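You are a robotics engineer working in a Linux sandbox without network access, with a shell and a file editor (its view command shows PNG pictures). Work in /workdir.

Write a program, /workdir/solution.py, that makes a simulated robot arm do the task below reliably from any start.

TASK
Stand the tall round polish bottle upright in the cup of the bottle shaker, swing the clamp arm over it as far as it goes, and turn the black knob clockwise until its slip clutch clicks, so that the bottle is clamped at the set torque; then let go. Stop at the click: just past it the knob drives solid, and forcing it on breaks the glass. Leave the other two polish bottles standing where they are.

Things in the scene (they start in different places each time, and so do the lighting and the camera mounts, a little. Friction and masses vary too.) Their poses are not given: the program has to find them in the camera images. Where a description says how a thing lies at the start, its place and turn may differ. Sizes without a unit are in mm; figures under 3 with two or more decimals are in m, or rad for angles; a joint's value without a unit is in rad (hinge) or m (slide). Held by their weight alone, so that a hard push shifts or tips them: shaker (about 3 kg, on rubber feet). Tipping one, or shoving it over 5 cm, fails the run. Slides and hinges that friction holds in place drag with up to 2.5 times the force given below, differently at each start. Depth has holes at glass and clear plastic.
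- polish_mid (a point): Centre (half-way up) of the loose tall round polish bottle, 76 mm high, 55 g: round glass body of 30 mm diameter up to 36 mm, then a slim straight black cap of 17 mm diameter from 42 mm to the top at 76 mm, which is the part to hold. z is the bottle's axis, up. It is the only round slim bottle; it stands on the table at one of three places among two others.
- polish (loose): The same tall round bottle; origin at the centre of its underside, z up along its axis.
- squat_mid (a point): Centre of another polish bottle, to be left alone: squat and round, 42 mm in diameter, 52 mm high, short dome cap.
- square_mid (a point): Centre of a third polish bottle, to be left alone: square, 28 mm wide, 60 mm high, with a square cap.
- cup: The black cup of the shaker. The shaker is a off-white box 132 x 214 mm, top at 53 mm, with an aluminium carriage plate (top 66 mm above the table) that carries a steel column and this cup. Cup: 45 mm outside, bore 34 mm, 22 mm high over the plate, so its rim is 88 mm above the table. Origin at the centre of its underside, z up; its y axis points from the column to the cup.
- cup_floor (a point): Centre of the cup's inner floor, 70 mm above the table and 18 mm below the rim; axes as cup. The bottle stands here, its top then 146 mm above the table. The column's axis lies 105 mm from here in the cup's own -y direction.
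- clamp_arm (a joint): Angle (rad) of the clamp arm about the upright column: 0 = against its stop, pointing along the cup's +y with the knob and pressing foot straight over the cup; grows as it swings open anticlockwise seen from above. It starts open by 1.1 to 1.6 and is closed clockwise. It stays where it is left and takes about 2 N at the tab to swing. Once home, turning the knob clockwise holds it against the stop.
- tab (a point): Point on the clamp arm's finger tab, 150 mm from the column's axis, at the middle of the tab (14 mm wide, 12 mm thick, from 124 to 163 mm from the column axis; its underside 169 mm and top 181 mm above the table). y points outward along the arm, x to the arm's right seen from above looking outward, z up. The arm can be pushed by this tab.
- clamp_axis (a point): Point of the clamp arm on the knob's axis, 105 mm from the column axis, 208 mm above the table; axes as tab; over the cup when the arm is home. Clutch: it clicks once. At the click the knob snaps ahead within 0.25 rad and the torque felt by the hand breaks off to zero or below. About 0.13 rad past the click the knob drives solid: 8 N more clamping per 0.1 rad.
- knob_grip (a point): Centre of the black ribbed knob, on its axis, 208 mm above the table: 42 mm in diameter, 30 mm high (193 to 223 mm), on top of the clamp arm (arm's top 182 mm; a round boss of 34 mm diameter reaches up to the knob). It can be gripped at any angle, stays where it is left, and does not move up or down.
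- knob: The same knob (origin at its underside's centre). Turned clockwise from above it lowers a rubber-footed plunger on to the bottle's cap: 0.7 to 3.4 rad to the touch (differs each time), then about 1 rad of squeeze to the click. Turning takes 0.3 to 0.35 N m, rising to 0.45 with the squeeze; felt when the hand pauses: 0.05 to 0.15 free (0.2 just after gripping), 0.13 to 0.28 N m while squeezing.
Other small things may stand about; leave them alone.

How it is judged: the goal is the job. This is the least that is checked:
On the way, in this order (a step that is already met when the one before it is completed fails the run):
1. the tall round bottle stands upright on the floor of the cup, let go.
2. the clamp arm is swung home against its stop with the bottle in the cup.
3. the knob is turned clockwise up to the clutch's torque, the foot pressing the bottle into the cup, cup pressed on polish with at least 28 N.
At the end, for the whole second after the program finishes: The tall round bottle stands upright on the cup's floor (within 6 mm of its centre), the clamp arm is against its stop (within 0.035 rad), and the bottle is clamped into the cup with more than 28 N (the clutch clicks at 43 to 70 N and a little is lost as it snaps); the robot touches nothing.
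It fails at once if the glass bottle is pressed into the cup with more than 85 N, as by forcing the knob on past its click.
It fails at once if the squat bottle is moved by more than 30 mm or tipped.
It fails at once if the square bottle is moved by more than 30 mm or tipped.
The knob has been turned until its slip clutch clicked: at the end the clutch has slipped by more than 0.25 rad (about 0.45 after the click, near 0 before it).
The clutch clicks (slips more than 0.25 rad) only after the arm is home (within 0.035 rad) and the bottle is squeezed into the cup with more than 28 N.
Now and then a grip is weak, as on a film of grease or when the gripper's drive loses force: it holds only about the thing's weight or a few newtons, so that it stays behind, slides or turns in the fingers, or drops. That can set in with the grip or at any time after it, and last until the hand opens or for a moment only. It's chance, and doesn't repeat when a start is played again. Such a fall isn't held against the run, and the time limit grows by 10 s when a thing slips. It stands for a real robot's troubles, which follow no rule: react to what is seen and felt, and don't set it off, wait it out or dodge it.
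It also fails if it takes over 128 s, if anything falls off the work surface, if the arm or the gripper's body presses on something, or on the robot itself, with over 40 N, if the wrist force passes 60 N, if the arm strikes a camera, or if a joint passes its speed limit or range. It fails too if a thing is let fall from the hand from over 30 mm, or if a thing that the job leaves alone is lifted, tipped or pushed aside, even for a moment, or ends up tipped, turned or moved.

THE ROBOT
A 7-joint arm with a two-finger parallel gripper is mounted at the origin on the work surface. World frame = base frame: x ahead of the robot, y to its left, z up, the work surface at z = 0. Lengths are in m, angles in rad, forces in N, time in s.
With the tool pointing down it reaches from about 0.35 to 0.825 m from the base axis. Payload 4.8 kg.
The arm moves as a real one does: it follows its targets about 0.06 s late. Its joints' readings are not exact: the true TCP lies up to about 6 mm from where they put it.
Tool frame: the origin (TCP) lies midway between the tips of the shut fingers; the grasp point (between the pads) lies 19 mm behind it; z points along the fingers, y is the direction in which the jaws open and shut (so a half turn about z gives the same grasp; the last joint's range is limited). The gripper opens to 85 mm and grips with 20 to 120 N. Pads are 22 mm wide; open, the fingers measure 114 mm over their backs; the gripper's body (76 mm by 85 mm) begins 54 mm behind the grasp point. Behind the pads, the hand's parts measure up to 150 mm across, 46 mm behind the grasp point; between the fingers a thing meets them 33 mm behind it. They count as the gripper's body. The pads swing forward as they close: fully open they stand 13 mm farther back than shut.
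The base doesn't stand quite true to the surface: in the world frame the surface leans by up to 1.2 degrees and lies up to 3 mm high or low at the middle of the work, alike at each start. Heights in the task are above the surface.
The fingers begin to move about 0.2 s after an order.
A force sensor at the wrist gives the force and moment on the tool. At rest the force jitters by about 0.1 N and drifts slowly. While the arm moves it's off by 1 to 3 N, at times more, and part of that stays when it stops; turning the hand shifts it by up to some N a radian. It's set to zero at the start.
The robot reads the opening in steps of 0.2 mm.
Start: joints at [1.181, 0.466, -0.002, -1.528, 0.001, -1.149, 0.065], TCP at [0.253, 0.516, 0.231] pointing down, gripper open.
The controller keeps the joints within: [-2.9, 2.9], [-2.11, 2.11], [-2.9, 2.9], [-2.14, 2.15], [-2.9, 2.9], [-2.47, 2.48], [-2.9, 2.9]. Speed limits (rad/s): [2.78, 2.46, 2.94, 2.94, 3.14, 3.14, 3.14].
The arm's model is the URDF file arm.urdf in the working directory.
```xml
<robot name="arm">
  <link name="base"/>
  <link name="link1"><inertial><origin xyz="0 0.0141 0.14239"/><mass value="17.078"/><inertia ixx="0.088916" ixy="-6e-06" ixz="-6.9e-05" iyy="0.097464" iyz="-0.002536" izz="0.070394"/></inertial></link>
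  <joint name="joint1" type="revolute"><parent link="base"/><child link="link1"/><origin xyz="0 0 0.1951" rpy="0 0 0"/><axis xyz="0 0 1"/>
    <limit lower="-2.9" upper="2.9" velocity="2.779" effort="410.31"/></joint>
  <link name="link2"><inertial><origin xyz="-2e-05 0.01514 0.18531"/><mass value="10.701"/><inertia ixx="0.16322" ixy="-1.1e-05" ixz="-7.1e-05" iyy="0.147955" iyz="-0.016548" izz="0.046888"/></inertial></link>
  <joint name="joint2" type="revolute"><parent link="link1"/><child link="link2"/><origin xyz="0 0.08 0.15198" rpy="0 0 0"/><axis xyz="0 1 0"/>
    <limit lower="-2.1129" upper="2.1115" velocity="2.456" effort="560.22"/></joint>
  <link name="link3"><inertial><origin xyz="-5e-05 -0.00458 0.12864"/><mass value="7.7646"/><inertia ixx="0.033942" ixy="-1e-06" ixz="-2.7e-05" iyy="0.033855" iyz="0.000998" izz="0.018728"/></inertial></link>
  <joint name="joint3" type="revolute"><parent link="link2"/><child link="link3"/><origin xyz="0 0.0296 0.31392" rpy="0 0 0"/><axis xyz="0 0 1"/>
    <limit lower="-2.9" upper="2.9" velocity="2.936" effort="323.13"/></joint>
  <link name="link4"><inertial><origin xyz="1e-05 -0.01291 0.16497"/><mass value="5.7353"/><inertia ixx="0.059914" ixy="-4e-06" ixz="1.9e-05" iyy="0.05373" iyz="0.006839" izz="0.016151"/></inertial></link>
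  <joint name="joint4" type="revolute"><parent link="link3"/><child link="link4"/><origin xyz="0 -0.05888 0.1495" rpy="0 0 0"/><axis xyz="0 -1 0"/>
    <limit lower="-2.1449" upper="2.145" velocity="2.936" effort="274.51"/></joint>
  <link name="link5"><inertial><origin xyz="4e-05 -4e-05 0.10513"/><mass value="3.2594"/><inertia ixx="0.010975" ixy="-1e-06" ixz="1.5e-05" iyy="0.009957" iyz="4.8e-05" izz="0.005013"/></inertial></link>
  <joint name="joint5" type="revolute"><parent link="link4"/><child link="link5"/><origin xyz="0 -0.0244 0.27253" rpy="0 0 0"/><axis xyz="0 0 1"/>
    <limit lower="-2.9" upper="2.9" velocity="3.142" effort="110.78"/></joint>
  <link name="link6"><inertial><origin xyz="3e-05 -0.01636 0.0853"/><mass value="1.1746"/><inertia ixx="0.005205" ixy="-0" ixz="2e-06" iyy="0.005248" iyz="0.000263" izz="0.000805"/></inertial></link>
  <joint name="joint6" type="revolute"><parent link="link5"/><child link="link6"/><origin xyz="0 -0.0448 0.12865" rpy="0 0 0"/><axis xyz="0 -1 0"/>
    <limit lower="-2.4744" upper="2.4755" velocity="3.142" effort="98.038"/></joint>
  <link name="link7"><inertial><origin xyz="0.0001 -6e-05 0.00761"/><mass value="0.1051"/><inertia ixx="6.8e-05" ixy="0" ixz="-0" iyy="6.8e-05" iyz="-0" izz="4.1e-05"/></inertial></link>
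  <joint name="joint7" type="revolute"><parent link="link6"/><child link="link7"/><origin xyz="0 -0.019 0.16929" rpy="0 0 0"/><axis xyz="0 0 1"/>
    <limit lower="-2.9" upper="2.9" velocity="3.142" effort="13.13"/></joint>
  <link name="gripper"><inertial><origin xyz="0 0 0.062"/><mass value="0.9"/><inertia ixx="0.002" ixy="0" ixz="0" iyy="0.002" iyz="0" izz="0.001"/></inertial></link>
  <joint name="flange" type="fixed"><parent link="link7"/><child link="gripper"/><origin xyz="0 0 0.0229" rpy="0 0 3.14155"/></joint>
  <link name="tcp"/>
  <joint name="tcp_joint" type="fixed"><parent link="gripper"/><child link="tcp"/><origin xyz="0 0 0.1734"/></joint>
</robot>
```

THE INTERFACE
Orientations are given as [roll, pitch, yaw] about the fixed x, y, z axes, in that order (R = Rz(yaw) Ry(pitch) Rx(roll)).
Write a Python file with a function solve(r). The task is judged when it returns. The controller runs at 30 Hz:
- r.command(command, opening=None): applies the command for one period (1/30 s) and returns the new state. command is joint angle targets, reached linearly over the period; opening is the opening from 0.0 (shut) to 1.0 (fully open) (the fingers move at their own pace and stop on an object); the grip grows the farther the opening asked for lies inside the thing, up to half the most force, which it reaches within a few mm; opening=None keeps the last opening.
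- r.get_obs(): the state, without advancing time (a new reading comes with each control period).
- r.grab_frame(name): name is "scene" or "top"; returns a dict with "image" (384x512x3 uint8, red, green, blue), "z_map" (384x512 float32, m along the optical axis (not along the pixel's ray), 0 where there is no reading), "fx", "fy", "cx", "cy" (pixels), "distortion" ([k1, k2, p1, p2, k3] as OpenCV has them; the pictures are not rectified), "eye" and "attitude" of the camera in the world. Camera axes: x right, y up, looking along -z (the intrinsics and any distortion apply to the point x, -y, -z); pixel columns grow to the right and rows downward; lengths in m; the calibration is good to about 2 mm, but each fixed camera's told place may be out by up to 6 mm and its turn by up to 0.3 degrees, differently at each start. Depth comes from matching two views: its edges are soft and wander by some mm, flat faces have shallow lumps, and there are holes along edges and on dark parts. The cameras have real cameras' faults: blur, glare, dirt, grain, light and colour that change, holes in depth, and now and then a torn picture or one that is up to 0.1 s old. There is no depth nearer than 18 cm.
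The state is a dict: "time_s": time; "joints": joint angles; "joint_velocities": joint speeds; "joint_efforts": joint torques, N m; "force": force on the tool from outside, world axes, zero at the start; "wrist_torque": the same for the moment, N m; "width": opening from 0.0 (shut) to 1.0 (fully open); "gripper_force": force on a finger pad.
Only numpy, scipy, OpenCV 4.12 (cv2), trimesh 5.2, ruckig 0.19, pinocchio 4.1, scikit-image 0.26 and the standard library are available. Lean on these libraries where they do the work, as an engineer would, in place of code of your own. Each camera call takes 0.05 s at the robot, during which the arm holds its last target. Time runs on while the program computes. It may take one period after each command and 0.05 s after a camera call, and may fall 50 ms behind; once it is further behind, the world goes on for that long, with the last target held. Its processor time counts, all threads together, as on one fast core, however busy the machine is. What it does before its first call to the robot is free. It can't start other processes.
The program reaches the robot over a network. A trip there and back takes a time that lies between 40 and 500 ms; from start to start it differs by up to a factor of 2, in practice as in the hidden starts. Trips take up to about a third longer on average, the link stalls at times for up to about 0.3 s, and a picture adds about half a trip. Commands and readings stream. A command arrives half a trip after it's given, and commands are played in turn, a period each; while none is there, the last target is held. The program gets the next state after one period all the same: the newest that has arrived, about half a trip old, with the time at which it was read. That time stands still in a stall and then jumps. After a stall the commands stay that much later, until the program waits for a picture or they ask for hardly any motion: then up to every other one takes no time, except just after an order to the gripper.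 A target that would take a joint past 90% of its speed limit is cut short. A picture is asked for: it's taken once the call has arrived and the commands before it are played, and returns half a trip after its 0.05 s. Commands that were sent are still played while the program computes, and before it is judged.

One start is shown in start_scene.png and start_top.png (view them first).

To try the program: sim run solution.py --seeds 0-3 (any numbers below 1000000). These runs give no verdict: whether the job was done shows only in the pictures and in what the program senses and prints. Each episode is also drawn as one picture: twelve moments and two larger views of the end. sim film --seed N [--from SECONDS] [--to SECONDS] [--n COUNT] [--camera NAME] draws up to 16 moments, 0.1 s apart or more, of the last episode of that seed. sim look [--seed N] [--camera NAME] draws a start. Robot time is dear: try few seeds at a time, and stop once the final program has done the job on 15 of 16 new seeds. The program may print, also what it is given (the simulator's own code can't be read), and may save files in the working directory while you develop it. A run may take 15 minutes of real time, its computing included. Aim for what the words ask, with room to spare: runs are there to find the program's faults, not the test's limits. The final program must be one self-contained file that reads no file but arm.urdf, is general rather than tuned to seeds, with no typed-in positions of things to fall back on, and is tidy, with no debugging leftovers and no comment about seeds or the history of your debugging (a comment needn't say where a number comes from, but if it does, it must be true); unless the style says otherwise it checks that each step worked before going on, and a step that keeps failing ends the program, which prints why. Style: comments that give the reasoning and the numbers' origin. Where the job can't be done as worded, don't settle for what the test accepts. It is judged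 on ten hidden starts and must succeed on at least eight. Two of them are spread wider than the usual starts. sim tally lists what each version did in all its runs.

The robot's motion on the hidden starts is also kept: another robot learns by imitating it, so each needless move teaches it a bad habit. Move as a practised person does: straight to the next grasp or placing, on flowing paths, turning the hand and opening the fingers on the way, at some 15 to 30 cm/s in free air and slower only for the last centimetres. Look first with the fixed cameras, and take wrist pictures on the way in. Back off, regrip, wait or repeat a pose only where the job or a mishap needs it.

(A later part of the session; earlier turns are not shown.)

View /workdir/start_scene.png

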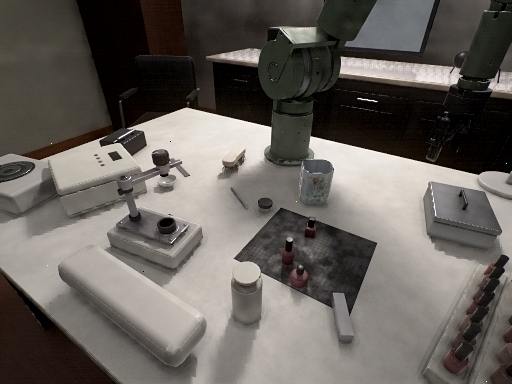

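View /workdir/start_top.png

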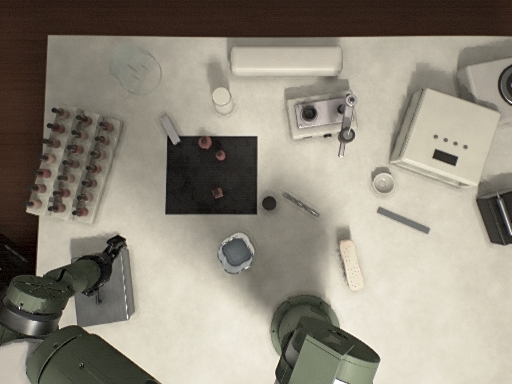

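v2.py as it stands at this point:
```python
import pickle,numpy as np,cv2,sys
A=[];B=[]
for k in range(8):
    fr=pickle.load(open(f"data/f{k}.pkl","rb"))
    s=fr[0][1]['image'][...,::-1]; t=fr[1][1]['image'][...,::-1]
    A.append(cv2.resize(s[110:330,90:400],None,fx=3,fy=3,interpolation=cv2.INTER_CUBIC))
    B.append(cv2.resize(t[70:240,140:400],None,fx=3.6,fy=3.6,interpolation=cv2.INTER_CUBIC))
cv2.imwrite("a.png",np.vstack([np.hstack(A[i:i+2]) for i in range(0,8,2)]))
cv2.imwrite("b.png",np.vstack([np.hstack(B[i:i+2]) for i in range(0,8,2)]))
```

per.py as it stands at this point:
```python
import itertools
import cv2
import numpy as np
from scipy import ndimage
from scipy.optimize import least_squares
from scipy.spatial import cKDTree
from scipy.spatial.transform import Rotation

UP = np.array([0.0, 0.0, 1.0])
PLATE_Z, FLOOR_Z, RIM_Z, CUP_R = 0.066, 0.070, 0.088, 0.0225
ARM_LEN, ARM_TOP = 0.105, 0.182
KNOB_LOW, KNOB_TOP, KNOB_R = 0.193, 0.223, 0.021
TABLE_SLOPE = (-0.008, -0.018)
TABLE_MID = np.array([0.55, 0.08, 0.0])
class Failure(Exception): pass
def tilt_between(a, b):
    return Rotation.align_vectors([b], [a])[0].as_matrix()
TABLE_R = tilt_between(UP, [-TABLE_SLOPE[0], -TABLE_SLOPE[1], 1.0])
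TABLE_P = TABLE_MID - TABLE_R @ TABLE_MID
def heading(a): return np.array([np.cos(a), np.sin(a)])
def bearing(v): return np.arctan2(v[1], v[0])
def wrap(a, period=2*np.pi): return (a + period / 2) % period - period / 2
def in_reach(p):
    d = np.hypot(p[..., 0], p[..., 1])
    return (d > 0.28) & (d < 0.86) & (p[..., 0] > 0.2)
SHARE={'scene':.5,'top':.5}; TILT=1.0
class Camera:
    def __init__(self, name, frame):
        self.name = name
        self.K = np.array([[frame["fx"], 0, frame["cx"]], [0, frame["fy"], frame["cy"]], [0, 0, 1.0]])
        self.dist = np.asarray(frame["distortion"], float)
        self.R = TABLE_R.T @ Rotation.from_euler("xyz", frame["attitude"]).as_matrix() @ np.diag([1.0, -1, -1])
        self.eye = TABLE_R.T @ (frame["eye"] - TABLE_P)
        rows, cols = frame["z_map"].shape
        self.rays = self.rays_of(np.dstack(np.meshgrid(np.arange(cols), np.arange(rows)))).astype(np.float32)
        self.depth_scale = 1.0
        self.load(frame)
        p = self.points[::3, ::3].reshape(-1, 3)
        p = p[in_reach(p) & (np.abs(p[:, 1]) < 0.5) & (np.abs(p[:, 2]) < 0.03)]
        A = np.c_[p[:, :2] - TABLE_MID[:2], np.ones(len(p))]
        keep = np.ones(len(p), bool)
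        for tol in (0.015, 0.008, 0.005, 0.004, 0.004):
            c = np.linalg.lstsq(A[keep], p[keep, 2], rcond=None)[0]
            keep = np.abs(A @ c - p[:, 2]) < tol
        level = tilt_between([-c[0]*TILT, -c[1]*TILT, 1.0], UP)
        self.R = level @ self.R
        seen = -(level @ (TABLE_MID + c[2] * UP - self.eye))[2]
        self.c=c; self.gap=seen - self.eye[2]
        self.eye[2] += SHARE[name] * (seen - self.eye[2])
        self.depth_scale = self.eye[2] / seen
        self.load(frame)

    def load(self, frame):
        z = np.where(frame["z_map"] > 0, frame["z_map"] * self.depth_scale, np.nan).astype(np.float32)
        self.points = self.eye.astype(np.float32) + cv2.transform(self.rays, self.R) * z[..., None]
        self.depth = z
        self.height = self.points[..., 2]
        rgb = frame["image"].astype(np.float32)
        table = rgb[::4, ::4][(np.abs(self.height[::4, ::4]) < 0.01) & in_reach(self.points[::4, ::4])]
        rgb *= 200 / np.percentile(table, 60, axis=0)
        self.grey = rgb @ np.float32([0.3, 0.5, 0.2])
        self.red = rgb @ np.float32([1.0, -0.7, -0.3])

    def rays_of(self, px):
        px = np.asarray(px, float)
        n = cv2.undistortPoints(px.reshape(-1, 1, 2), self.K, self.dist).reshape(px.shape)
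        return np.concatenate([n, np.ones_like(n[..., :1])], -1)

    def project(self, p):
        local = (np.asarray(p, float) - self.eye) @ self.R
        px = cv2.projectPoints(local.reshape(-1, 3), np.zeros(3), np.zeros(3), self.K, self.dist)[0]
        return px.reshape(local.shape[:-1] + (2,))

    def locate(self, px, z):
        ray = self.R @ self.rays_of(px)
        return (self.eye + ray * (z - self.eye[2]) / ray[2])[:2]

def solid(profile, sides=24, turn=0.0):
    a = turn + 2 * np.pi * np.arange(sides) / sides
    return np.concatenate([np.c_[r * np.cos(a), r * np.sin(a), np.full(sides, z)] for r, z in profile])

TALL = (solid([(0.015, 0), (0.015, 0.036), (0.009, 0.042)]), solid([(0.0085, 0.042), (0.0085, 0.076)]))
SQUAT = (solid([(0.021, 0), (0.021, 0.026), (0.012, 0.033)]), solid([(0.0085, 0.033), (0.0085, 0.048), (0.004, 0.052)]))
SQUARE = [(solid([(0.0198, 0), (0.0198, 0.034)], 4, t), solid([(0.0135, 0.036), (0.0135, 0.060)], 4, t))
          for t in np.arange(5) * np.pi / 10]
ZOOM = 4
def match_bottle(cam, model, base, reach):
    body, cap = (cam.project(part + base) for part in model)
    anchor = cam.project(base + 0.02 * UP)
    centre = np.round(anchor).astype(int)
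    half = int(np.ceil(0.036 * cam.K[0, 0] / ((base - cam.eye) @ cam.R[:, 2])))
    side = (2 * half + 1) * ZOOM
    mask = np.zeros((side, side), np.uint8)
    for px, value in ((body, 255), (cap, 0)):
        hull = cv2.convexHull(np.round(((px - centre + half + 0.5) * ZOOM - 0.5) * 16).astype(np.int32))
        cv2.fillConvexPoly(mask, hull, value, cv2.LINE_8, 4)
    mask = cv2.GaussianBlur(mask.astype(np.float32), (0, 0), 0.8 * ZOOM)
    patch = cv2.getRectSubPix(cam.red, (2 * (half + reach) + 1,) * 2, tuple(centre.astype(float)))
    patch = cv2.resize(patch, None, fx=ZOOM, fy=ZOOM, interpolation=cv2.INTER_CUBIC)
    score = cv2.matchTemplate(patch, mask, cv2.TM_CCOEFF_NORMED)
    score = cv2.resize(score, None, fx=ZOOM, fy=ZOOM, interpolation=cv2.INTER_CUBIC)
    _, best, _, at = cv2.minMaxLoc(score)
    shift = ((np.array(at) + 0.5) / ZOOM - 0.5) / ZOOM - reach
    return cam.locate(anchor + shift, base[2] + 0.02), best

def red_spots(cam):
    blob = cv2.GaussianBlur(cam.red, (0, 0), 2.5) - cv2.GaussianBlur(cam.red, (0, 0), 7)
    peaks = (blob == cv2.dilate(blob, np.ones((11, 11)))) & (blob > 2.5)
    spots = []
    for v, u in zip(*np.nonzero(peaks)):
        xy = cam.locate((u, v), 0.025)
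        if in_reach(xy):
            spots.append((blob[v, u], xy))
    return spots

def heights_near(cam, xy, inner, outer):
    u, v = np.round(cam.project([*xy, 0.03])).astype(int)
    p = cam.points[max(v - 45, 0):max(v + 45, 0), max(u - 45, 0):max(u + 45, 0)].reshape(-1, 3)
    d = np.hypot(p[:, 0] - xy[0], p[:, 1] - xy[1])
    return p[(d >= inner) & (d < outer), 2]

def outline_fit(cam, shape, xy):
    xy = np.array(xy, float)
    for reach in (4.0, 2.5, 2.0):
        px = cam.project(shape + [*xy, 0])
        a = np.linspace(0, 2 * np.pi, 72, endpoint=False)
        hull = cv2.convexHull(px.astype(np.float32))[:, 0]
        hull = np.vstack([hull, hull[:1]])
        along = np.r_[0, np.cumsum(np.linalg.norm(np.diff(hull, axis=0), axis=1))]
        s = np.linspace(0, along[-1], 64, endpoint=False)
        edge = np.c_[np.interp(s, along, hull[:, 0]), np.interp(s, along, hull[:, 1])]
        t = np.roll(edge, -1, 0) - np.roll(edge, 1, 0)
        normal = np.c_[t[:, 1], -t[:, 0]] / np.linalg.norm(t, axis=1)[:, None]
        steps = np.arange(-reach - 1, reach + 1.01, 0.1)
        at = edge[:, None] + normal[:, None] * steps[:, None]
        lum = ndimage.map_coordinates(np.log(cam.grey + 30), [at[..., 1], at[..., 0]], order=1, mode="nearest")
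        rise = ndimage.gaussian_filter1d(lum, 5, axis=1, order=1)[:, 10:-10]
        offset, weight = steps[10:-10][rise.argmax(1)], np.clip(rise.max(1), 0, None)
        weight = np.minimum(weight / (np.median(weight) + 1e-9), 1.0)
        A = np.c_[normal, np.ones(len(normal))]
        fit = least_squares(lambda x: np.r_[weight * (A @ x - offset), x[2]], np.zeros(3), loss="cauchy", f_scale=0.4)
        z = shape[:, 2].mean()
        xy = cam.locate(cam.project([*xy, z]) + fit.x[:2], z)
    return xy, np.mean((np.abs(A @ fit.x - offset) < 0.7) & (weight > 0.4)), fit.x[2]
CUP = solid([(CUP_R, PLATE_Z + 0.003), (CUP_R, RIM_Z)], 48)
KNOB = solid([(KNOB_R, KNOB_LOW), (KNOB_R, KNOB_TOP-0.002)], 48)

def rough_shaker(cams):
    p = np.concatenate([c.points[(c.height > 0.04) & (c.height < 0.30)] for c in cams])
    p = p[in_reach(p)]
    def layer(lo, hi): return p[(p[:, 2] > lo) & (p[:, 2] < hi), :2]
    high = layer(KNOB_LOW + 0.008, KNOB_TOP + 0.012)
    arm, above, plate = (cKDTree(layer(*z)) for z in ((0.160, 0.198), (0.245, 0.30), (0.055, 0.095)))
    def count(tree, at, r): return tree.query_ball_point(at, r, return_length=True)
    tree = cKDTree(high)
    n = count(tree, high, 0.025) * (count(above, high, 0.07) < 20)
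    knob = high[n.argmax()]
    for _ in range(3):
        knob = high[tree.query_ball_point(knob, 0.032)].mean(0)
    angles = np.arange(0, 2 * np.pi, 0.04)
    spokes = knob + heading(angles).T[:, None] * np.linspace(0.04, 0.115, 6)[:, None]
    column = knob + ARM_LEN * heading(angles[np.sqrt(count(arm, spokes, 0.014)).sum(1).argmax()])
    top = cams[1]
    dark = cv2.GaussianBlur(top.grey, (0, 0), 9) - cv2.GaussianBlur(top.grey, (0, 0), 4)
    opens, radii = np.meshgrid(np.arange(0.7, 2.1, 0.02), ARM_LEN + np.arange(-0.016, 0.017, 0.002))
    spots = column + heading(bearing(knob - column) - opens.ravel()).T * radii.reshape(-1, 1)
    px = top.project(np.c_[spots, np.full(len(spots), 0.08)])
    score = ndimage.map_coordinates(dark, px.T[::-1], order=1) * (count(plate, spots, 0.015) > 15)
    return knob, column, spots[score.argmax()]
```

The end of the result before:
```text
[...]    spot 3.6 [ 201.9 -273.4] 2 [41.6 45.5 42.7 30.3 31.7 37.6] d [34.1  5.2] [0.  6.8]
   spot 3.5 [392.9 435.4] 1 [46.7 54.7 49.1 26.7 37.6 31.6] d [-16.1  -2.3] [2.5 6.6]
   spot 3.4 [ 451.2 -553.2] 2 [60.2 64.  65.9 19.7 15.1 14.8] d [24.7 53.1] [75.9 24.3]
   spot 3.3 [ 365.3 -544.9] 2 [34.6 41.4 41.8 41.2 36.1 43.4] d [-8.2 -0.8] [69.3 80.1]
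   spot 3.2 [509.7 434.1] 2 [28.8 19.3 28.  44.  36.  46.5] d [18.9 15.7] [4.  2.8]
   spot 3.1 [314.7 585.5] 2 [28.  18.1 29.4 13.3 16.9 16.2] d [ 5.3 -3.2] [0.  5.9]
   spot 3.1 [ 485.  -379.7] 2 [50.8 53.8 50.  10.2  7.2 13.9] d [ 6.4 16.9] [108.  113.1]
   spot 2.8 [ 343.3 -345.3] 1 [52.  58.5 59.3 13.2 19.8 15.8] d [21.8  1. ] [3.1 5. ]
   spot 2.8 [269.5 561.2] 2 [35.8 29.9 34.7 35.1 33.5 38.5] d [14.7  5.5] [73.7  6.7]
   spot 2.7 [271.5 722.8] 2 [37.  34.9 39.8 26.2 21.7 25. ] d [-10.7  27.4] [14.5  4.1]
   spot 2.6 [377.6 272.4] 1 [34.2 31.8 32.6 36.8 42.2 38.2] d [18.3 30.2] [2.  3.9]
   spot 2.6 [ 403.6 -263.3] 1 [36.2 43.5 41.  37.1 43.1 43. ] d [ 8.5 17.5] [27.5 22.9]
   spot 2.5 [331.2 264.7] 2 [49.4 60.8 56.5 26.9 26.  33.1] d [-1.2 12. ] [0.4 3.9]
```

```bash
cd /workdir; sed -i 's/\[1.0, -0.7, -0.3\]/[1.0, -1.4, 0.4]/' per.py; cat > t2.py <<'E'
import pickle,time,per
from per import *
def tile(c,img,shape,xy,w=14):
    px=c.project(shape+[*xy,0]); u,v=np.round(px.mean(0)).astype(int)
    a=img[v-w:v+w,u-w:u+w]; a=cv2.resize((255*(a/255)**.7).astype(np.uint8),None,fx=9,fy=9,interpolation=cv2.INTER_CUBIC)
    h=cv2.convexHull((((px-[u-w,v-w])+.5)*9-.5).astype(np.float32)).round().astype(int)
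    cv2.polylines(a,[h],True,(0,255,0),1); return a
if __name__=='__main__':
  B=[(525,193),(492,374),(595,378),(349,402),(593,404),(429,295),(482,180),(424,359)]
  cols=[]
  for k in range(8):
    fr=pickle.load(open(f"data/f{k}.pkl","rb"))
    cams=[Camera(*x) for x in fr[:2]]
    kn,col,cup=rough_shaker(cams); t=[]
    for c,(n,f) in zip(cams,fr):
        img=f['image'][...,::-1]
        t+=[tile(c,img,CUP,outline_fit(c,CUP,cup)[0]),tile(c,img,KNOB,outline_fit(c,KNOB,kn)[0]),tile(c,img,TALL[0],match_bottle(c,TALL,np.r_[B[k],0]/1e3,5)[0])]
    cols.append(np.vstack(t))
  cv2.imwrite('v.png',np.hstack(cols))
E
python t2.py
```

View /workdir/v.png

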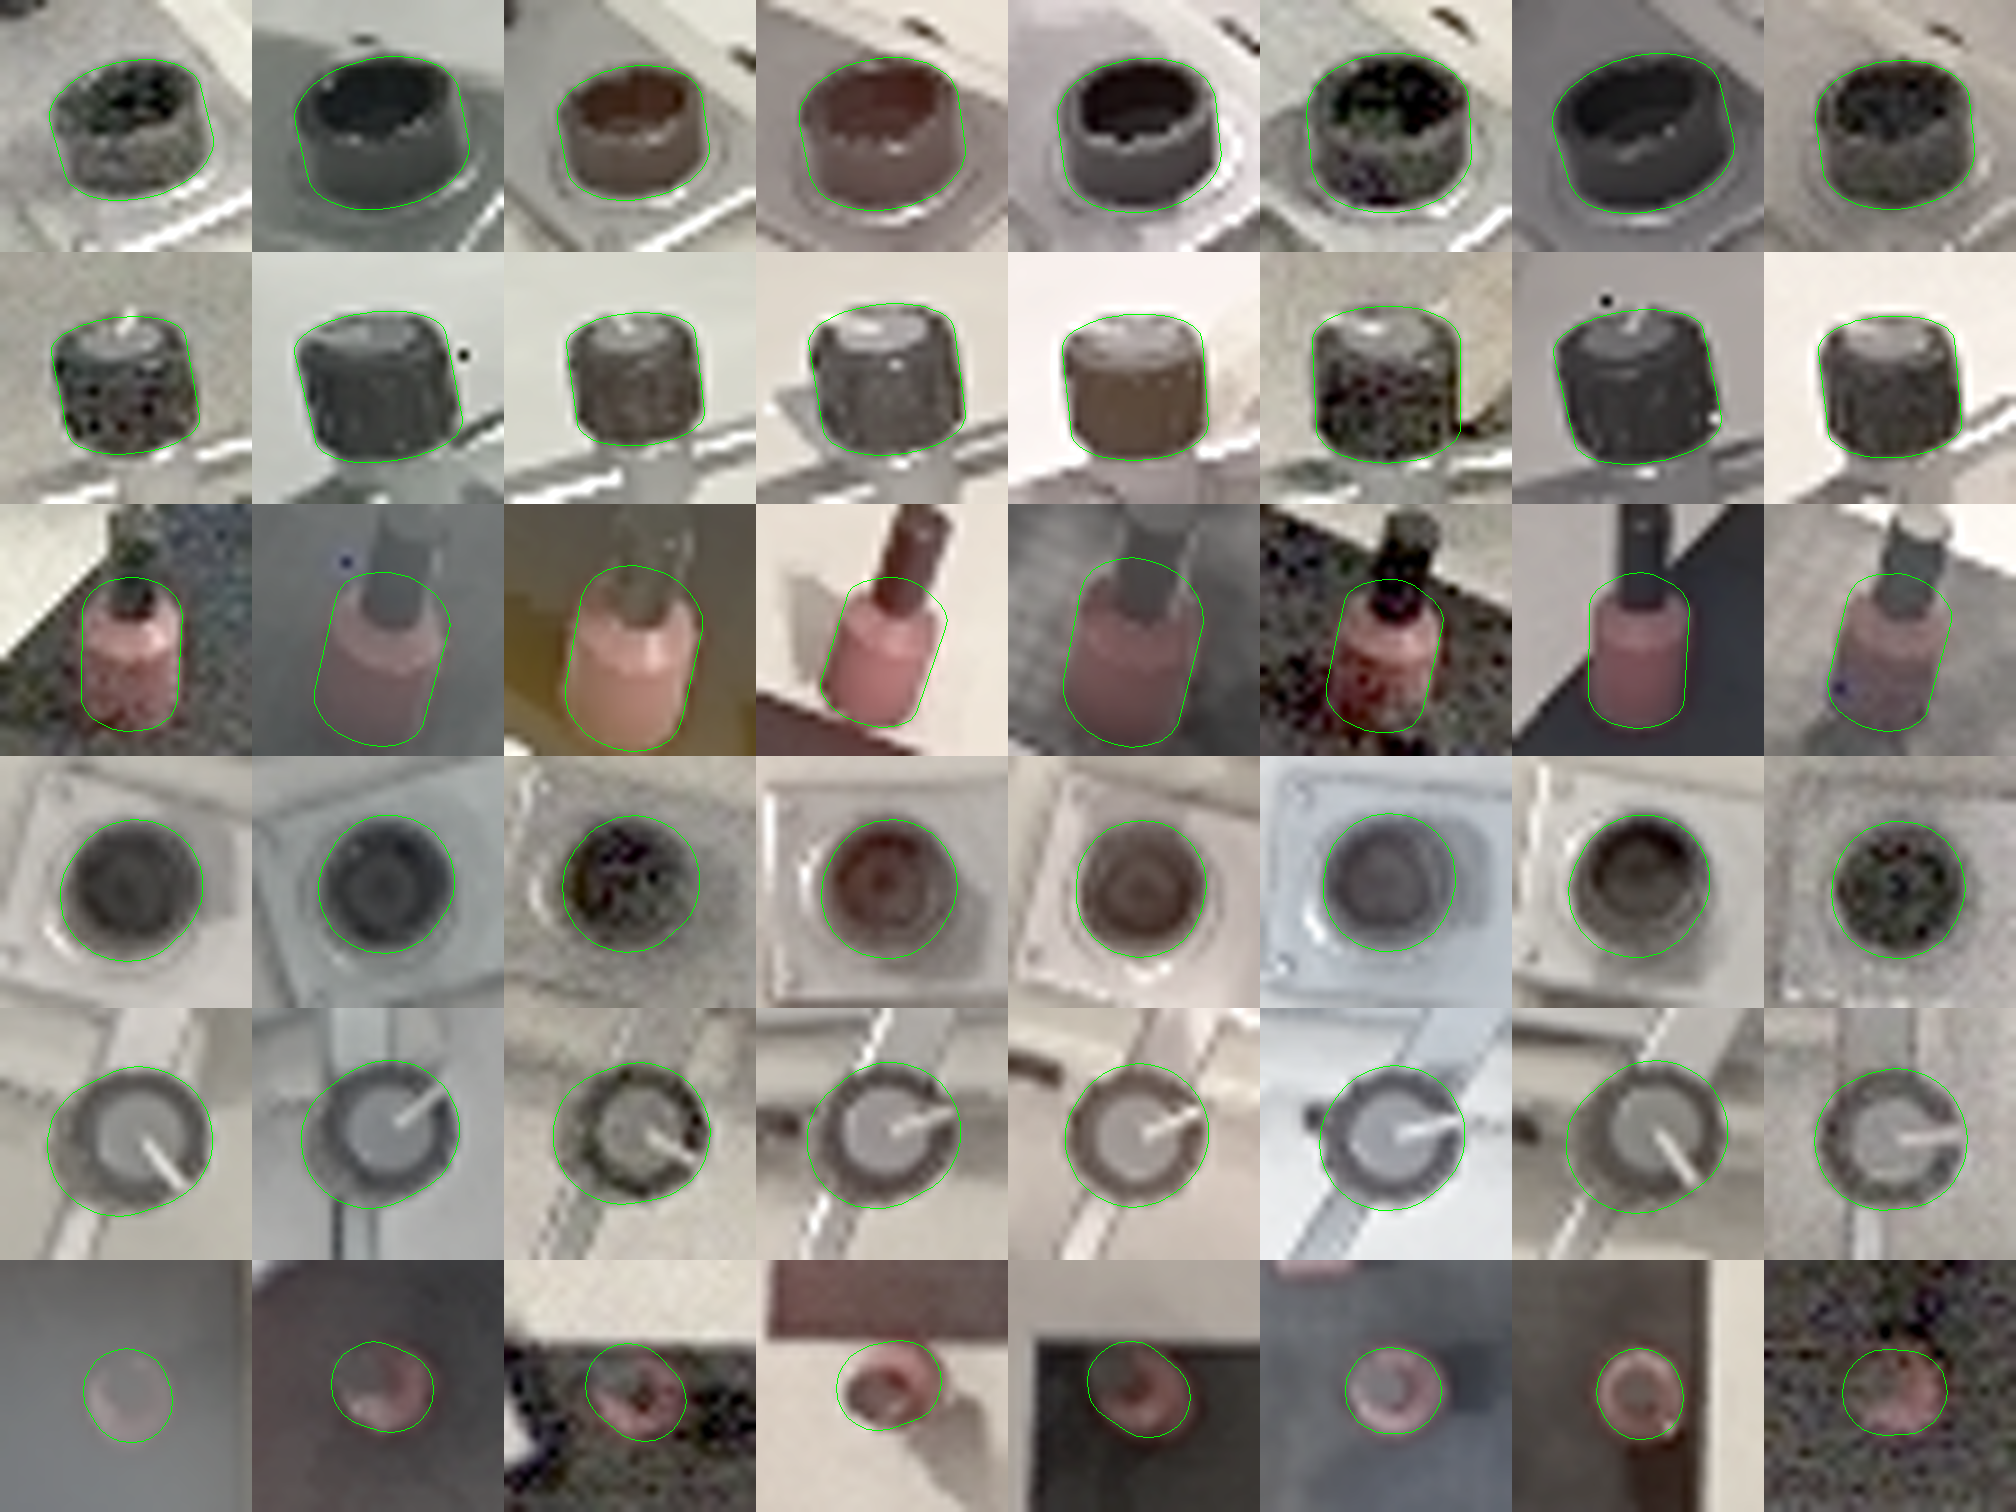

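```bash
cd /workdir; cat > t3.py <<'E'
import pickle,time,per
from per import *
np.set_printoptions(precision=1,suppress=True,linewidth=200)
B=[(525,193),(492,374),(595,378),(349,402),(593,404),(429,295),(482,180),(424,359)]
D=[]
for k in range(8):
    fr=pickle.load(open(f"data/f{k}.pkl","rb"))
    for j in (0,2,4):
        cams=[Camera(*x) for x in fr[j:j+2]]
        D.append((cams,np.r_[B[k],0]/1e3,rough_shaker(cams)))
res=[]
for h1 in(.026,.028,.030,.032,.034):
  for h2,r2 in((.036,.008),(.036,.011),(.039,.008),(.042,.008)):
   for c0 in (.036,.039,.042):
    for r in (.0145,.015):
      m=(solid([(r-.001,0),(r,.002),(r,h1),(r2,h2)]),solid([(.0085,c0),(.0085,.076)]))
      res.append((np.mean([match_bottle(c[0],m,b,4)[1] for c,b,_ in D[::3]]),h1,h2,r2,c0,r))
res.sort(reverse=True); print(*res[:6],sep='\n')
_,h1,h2,r2,c0,r=res[0]
m=(solid([(r-.001,0),(r,.002),(r,h1),(r2,h2)]),solid([(.0085,c0),(.0085,.076)]))
db=np.array([match_bottle(c[1],m,b,5)[0]-match_bottle(c[0],m,b,5)[0] for c,b,_ in D])*1e3
dc=np.array([outline_fit(c[1],CUP,s[2])[0]-outline_fit(c[0],CUP,s[2])[0] for c,b,s in D])*1e3
dk=np.array([outline_fit(c[1],KNOB,s[0])[0]-outline_fit(c[0],KNOB,s[0])[0] for c,b,s in D])*1e3
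for n,d in(('b',db),('c',dc),('k',dk),('b-c',db-dc),('k-c',dk-dc)): print(n,d.mean(0),d.std(0),'within',d.reshape(8,3,2).std(1,ddof=1).mean(0))
for tilt in(0,.5,1):
  for sh in(0,.5,1):
    per.TILT=tilt;per.SHARE={'scene':sh,'top':.5};o=[]
    for k in range(8):
        fr=pickle.load(open(f"data/f{k}.pkl","rb"));c=[Camera(*x) for x in fr[:2]];s=D[3*k][2];b=D[3*k][1]
        o.append(np.r_[outline_fit(c[1],CUP,s[2])[0]-outline_fit(c[0],CUP,s[2])[0],match_bottle(c[1],m,b,5)[0]-match_bottle(c[0],m,b,5)[0]])
    o=np.array(o)*1e3;print(tilt,sh,o.std(0),(o[:,:2]-o[:,2:]).std(0))
E
python t3.py
```

```text
(np.float64(0.9373852983117104), 0.03, 0.036, 0.011, 0.042, 0.015)
(np.float64(0.9373795837163925), 0.03, 0.039, 0.008, 0.042, 0.015)
(np.float64(0.937369279563427), 0.03, 0.042, 0.008, 0.042, 0.015)
(np.float64(0.9373496174812317), 0.03, 0.036, 0.008, 0.042, 0.015)
(np.float64(0.936954915523529), 0.032, 0.042, 0.008, 0.042, 0.0145)
(np.float64(0.936950758099556), 0.032, 0.039, 0.008, 0.042, 0.0145)
b [5.7 5.2] [4.5 3.9] within [1.1 0.5]
c [-1.1 -1.6] [4.  4.7] within [0.9 0.5]
k [2.2 3. ] [4.5 4.7] within [0.8 0.5]
b-c [6.9 6.7] [1.6 3.6] within [0.7 0.5]
k-c [3.3 4.6] [2.2 1. ] within [0.4 0.4]
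0 0 [5.5 7.  7.2 5.4] [2.2 4.2]
0 0.5 [5.2 6.  6.6 5.2] [1.9 3.8]
0 1 [5.2 5.3 6.6 5.1] [1.7 3.7]
0.5 0 [4.5 6.  5.8 4.4] [1.9 4.1]
0.5 0.5 [4.3 5.2 5.5 4.3] [1.7 4. ]
0.5 1 [4.4 4.7 5.4 4.1] [1.4 3.9]
1 0 [4.  5.4 4.7 3.8] [1.5 4. ]
1 0.5 [4.  4.8 4.5 3.6] [1.4 3.8]
1 1 [4.1 4.5 4.6 3.5] [1.3 3.8]
```

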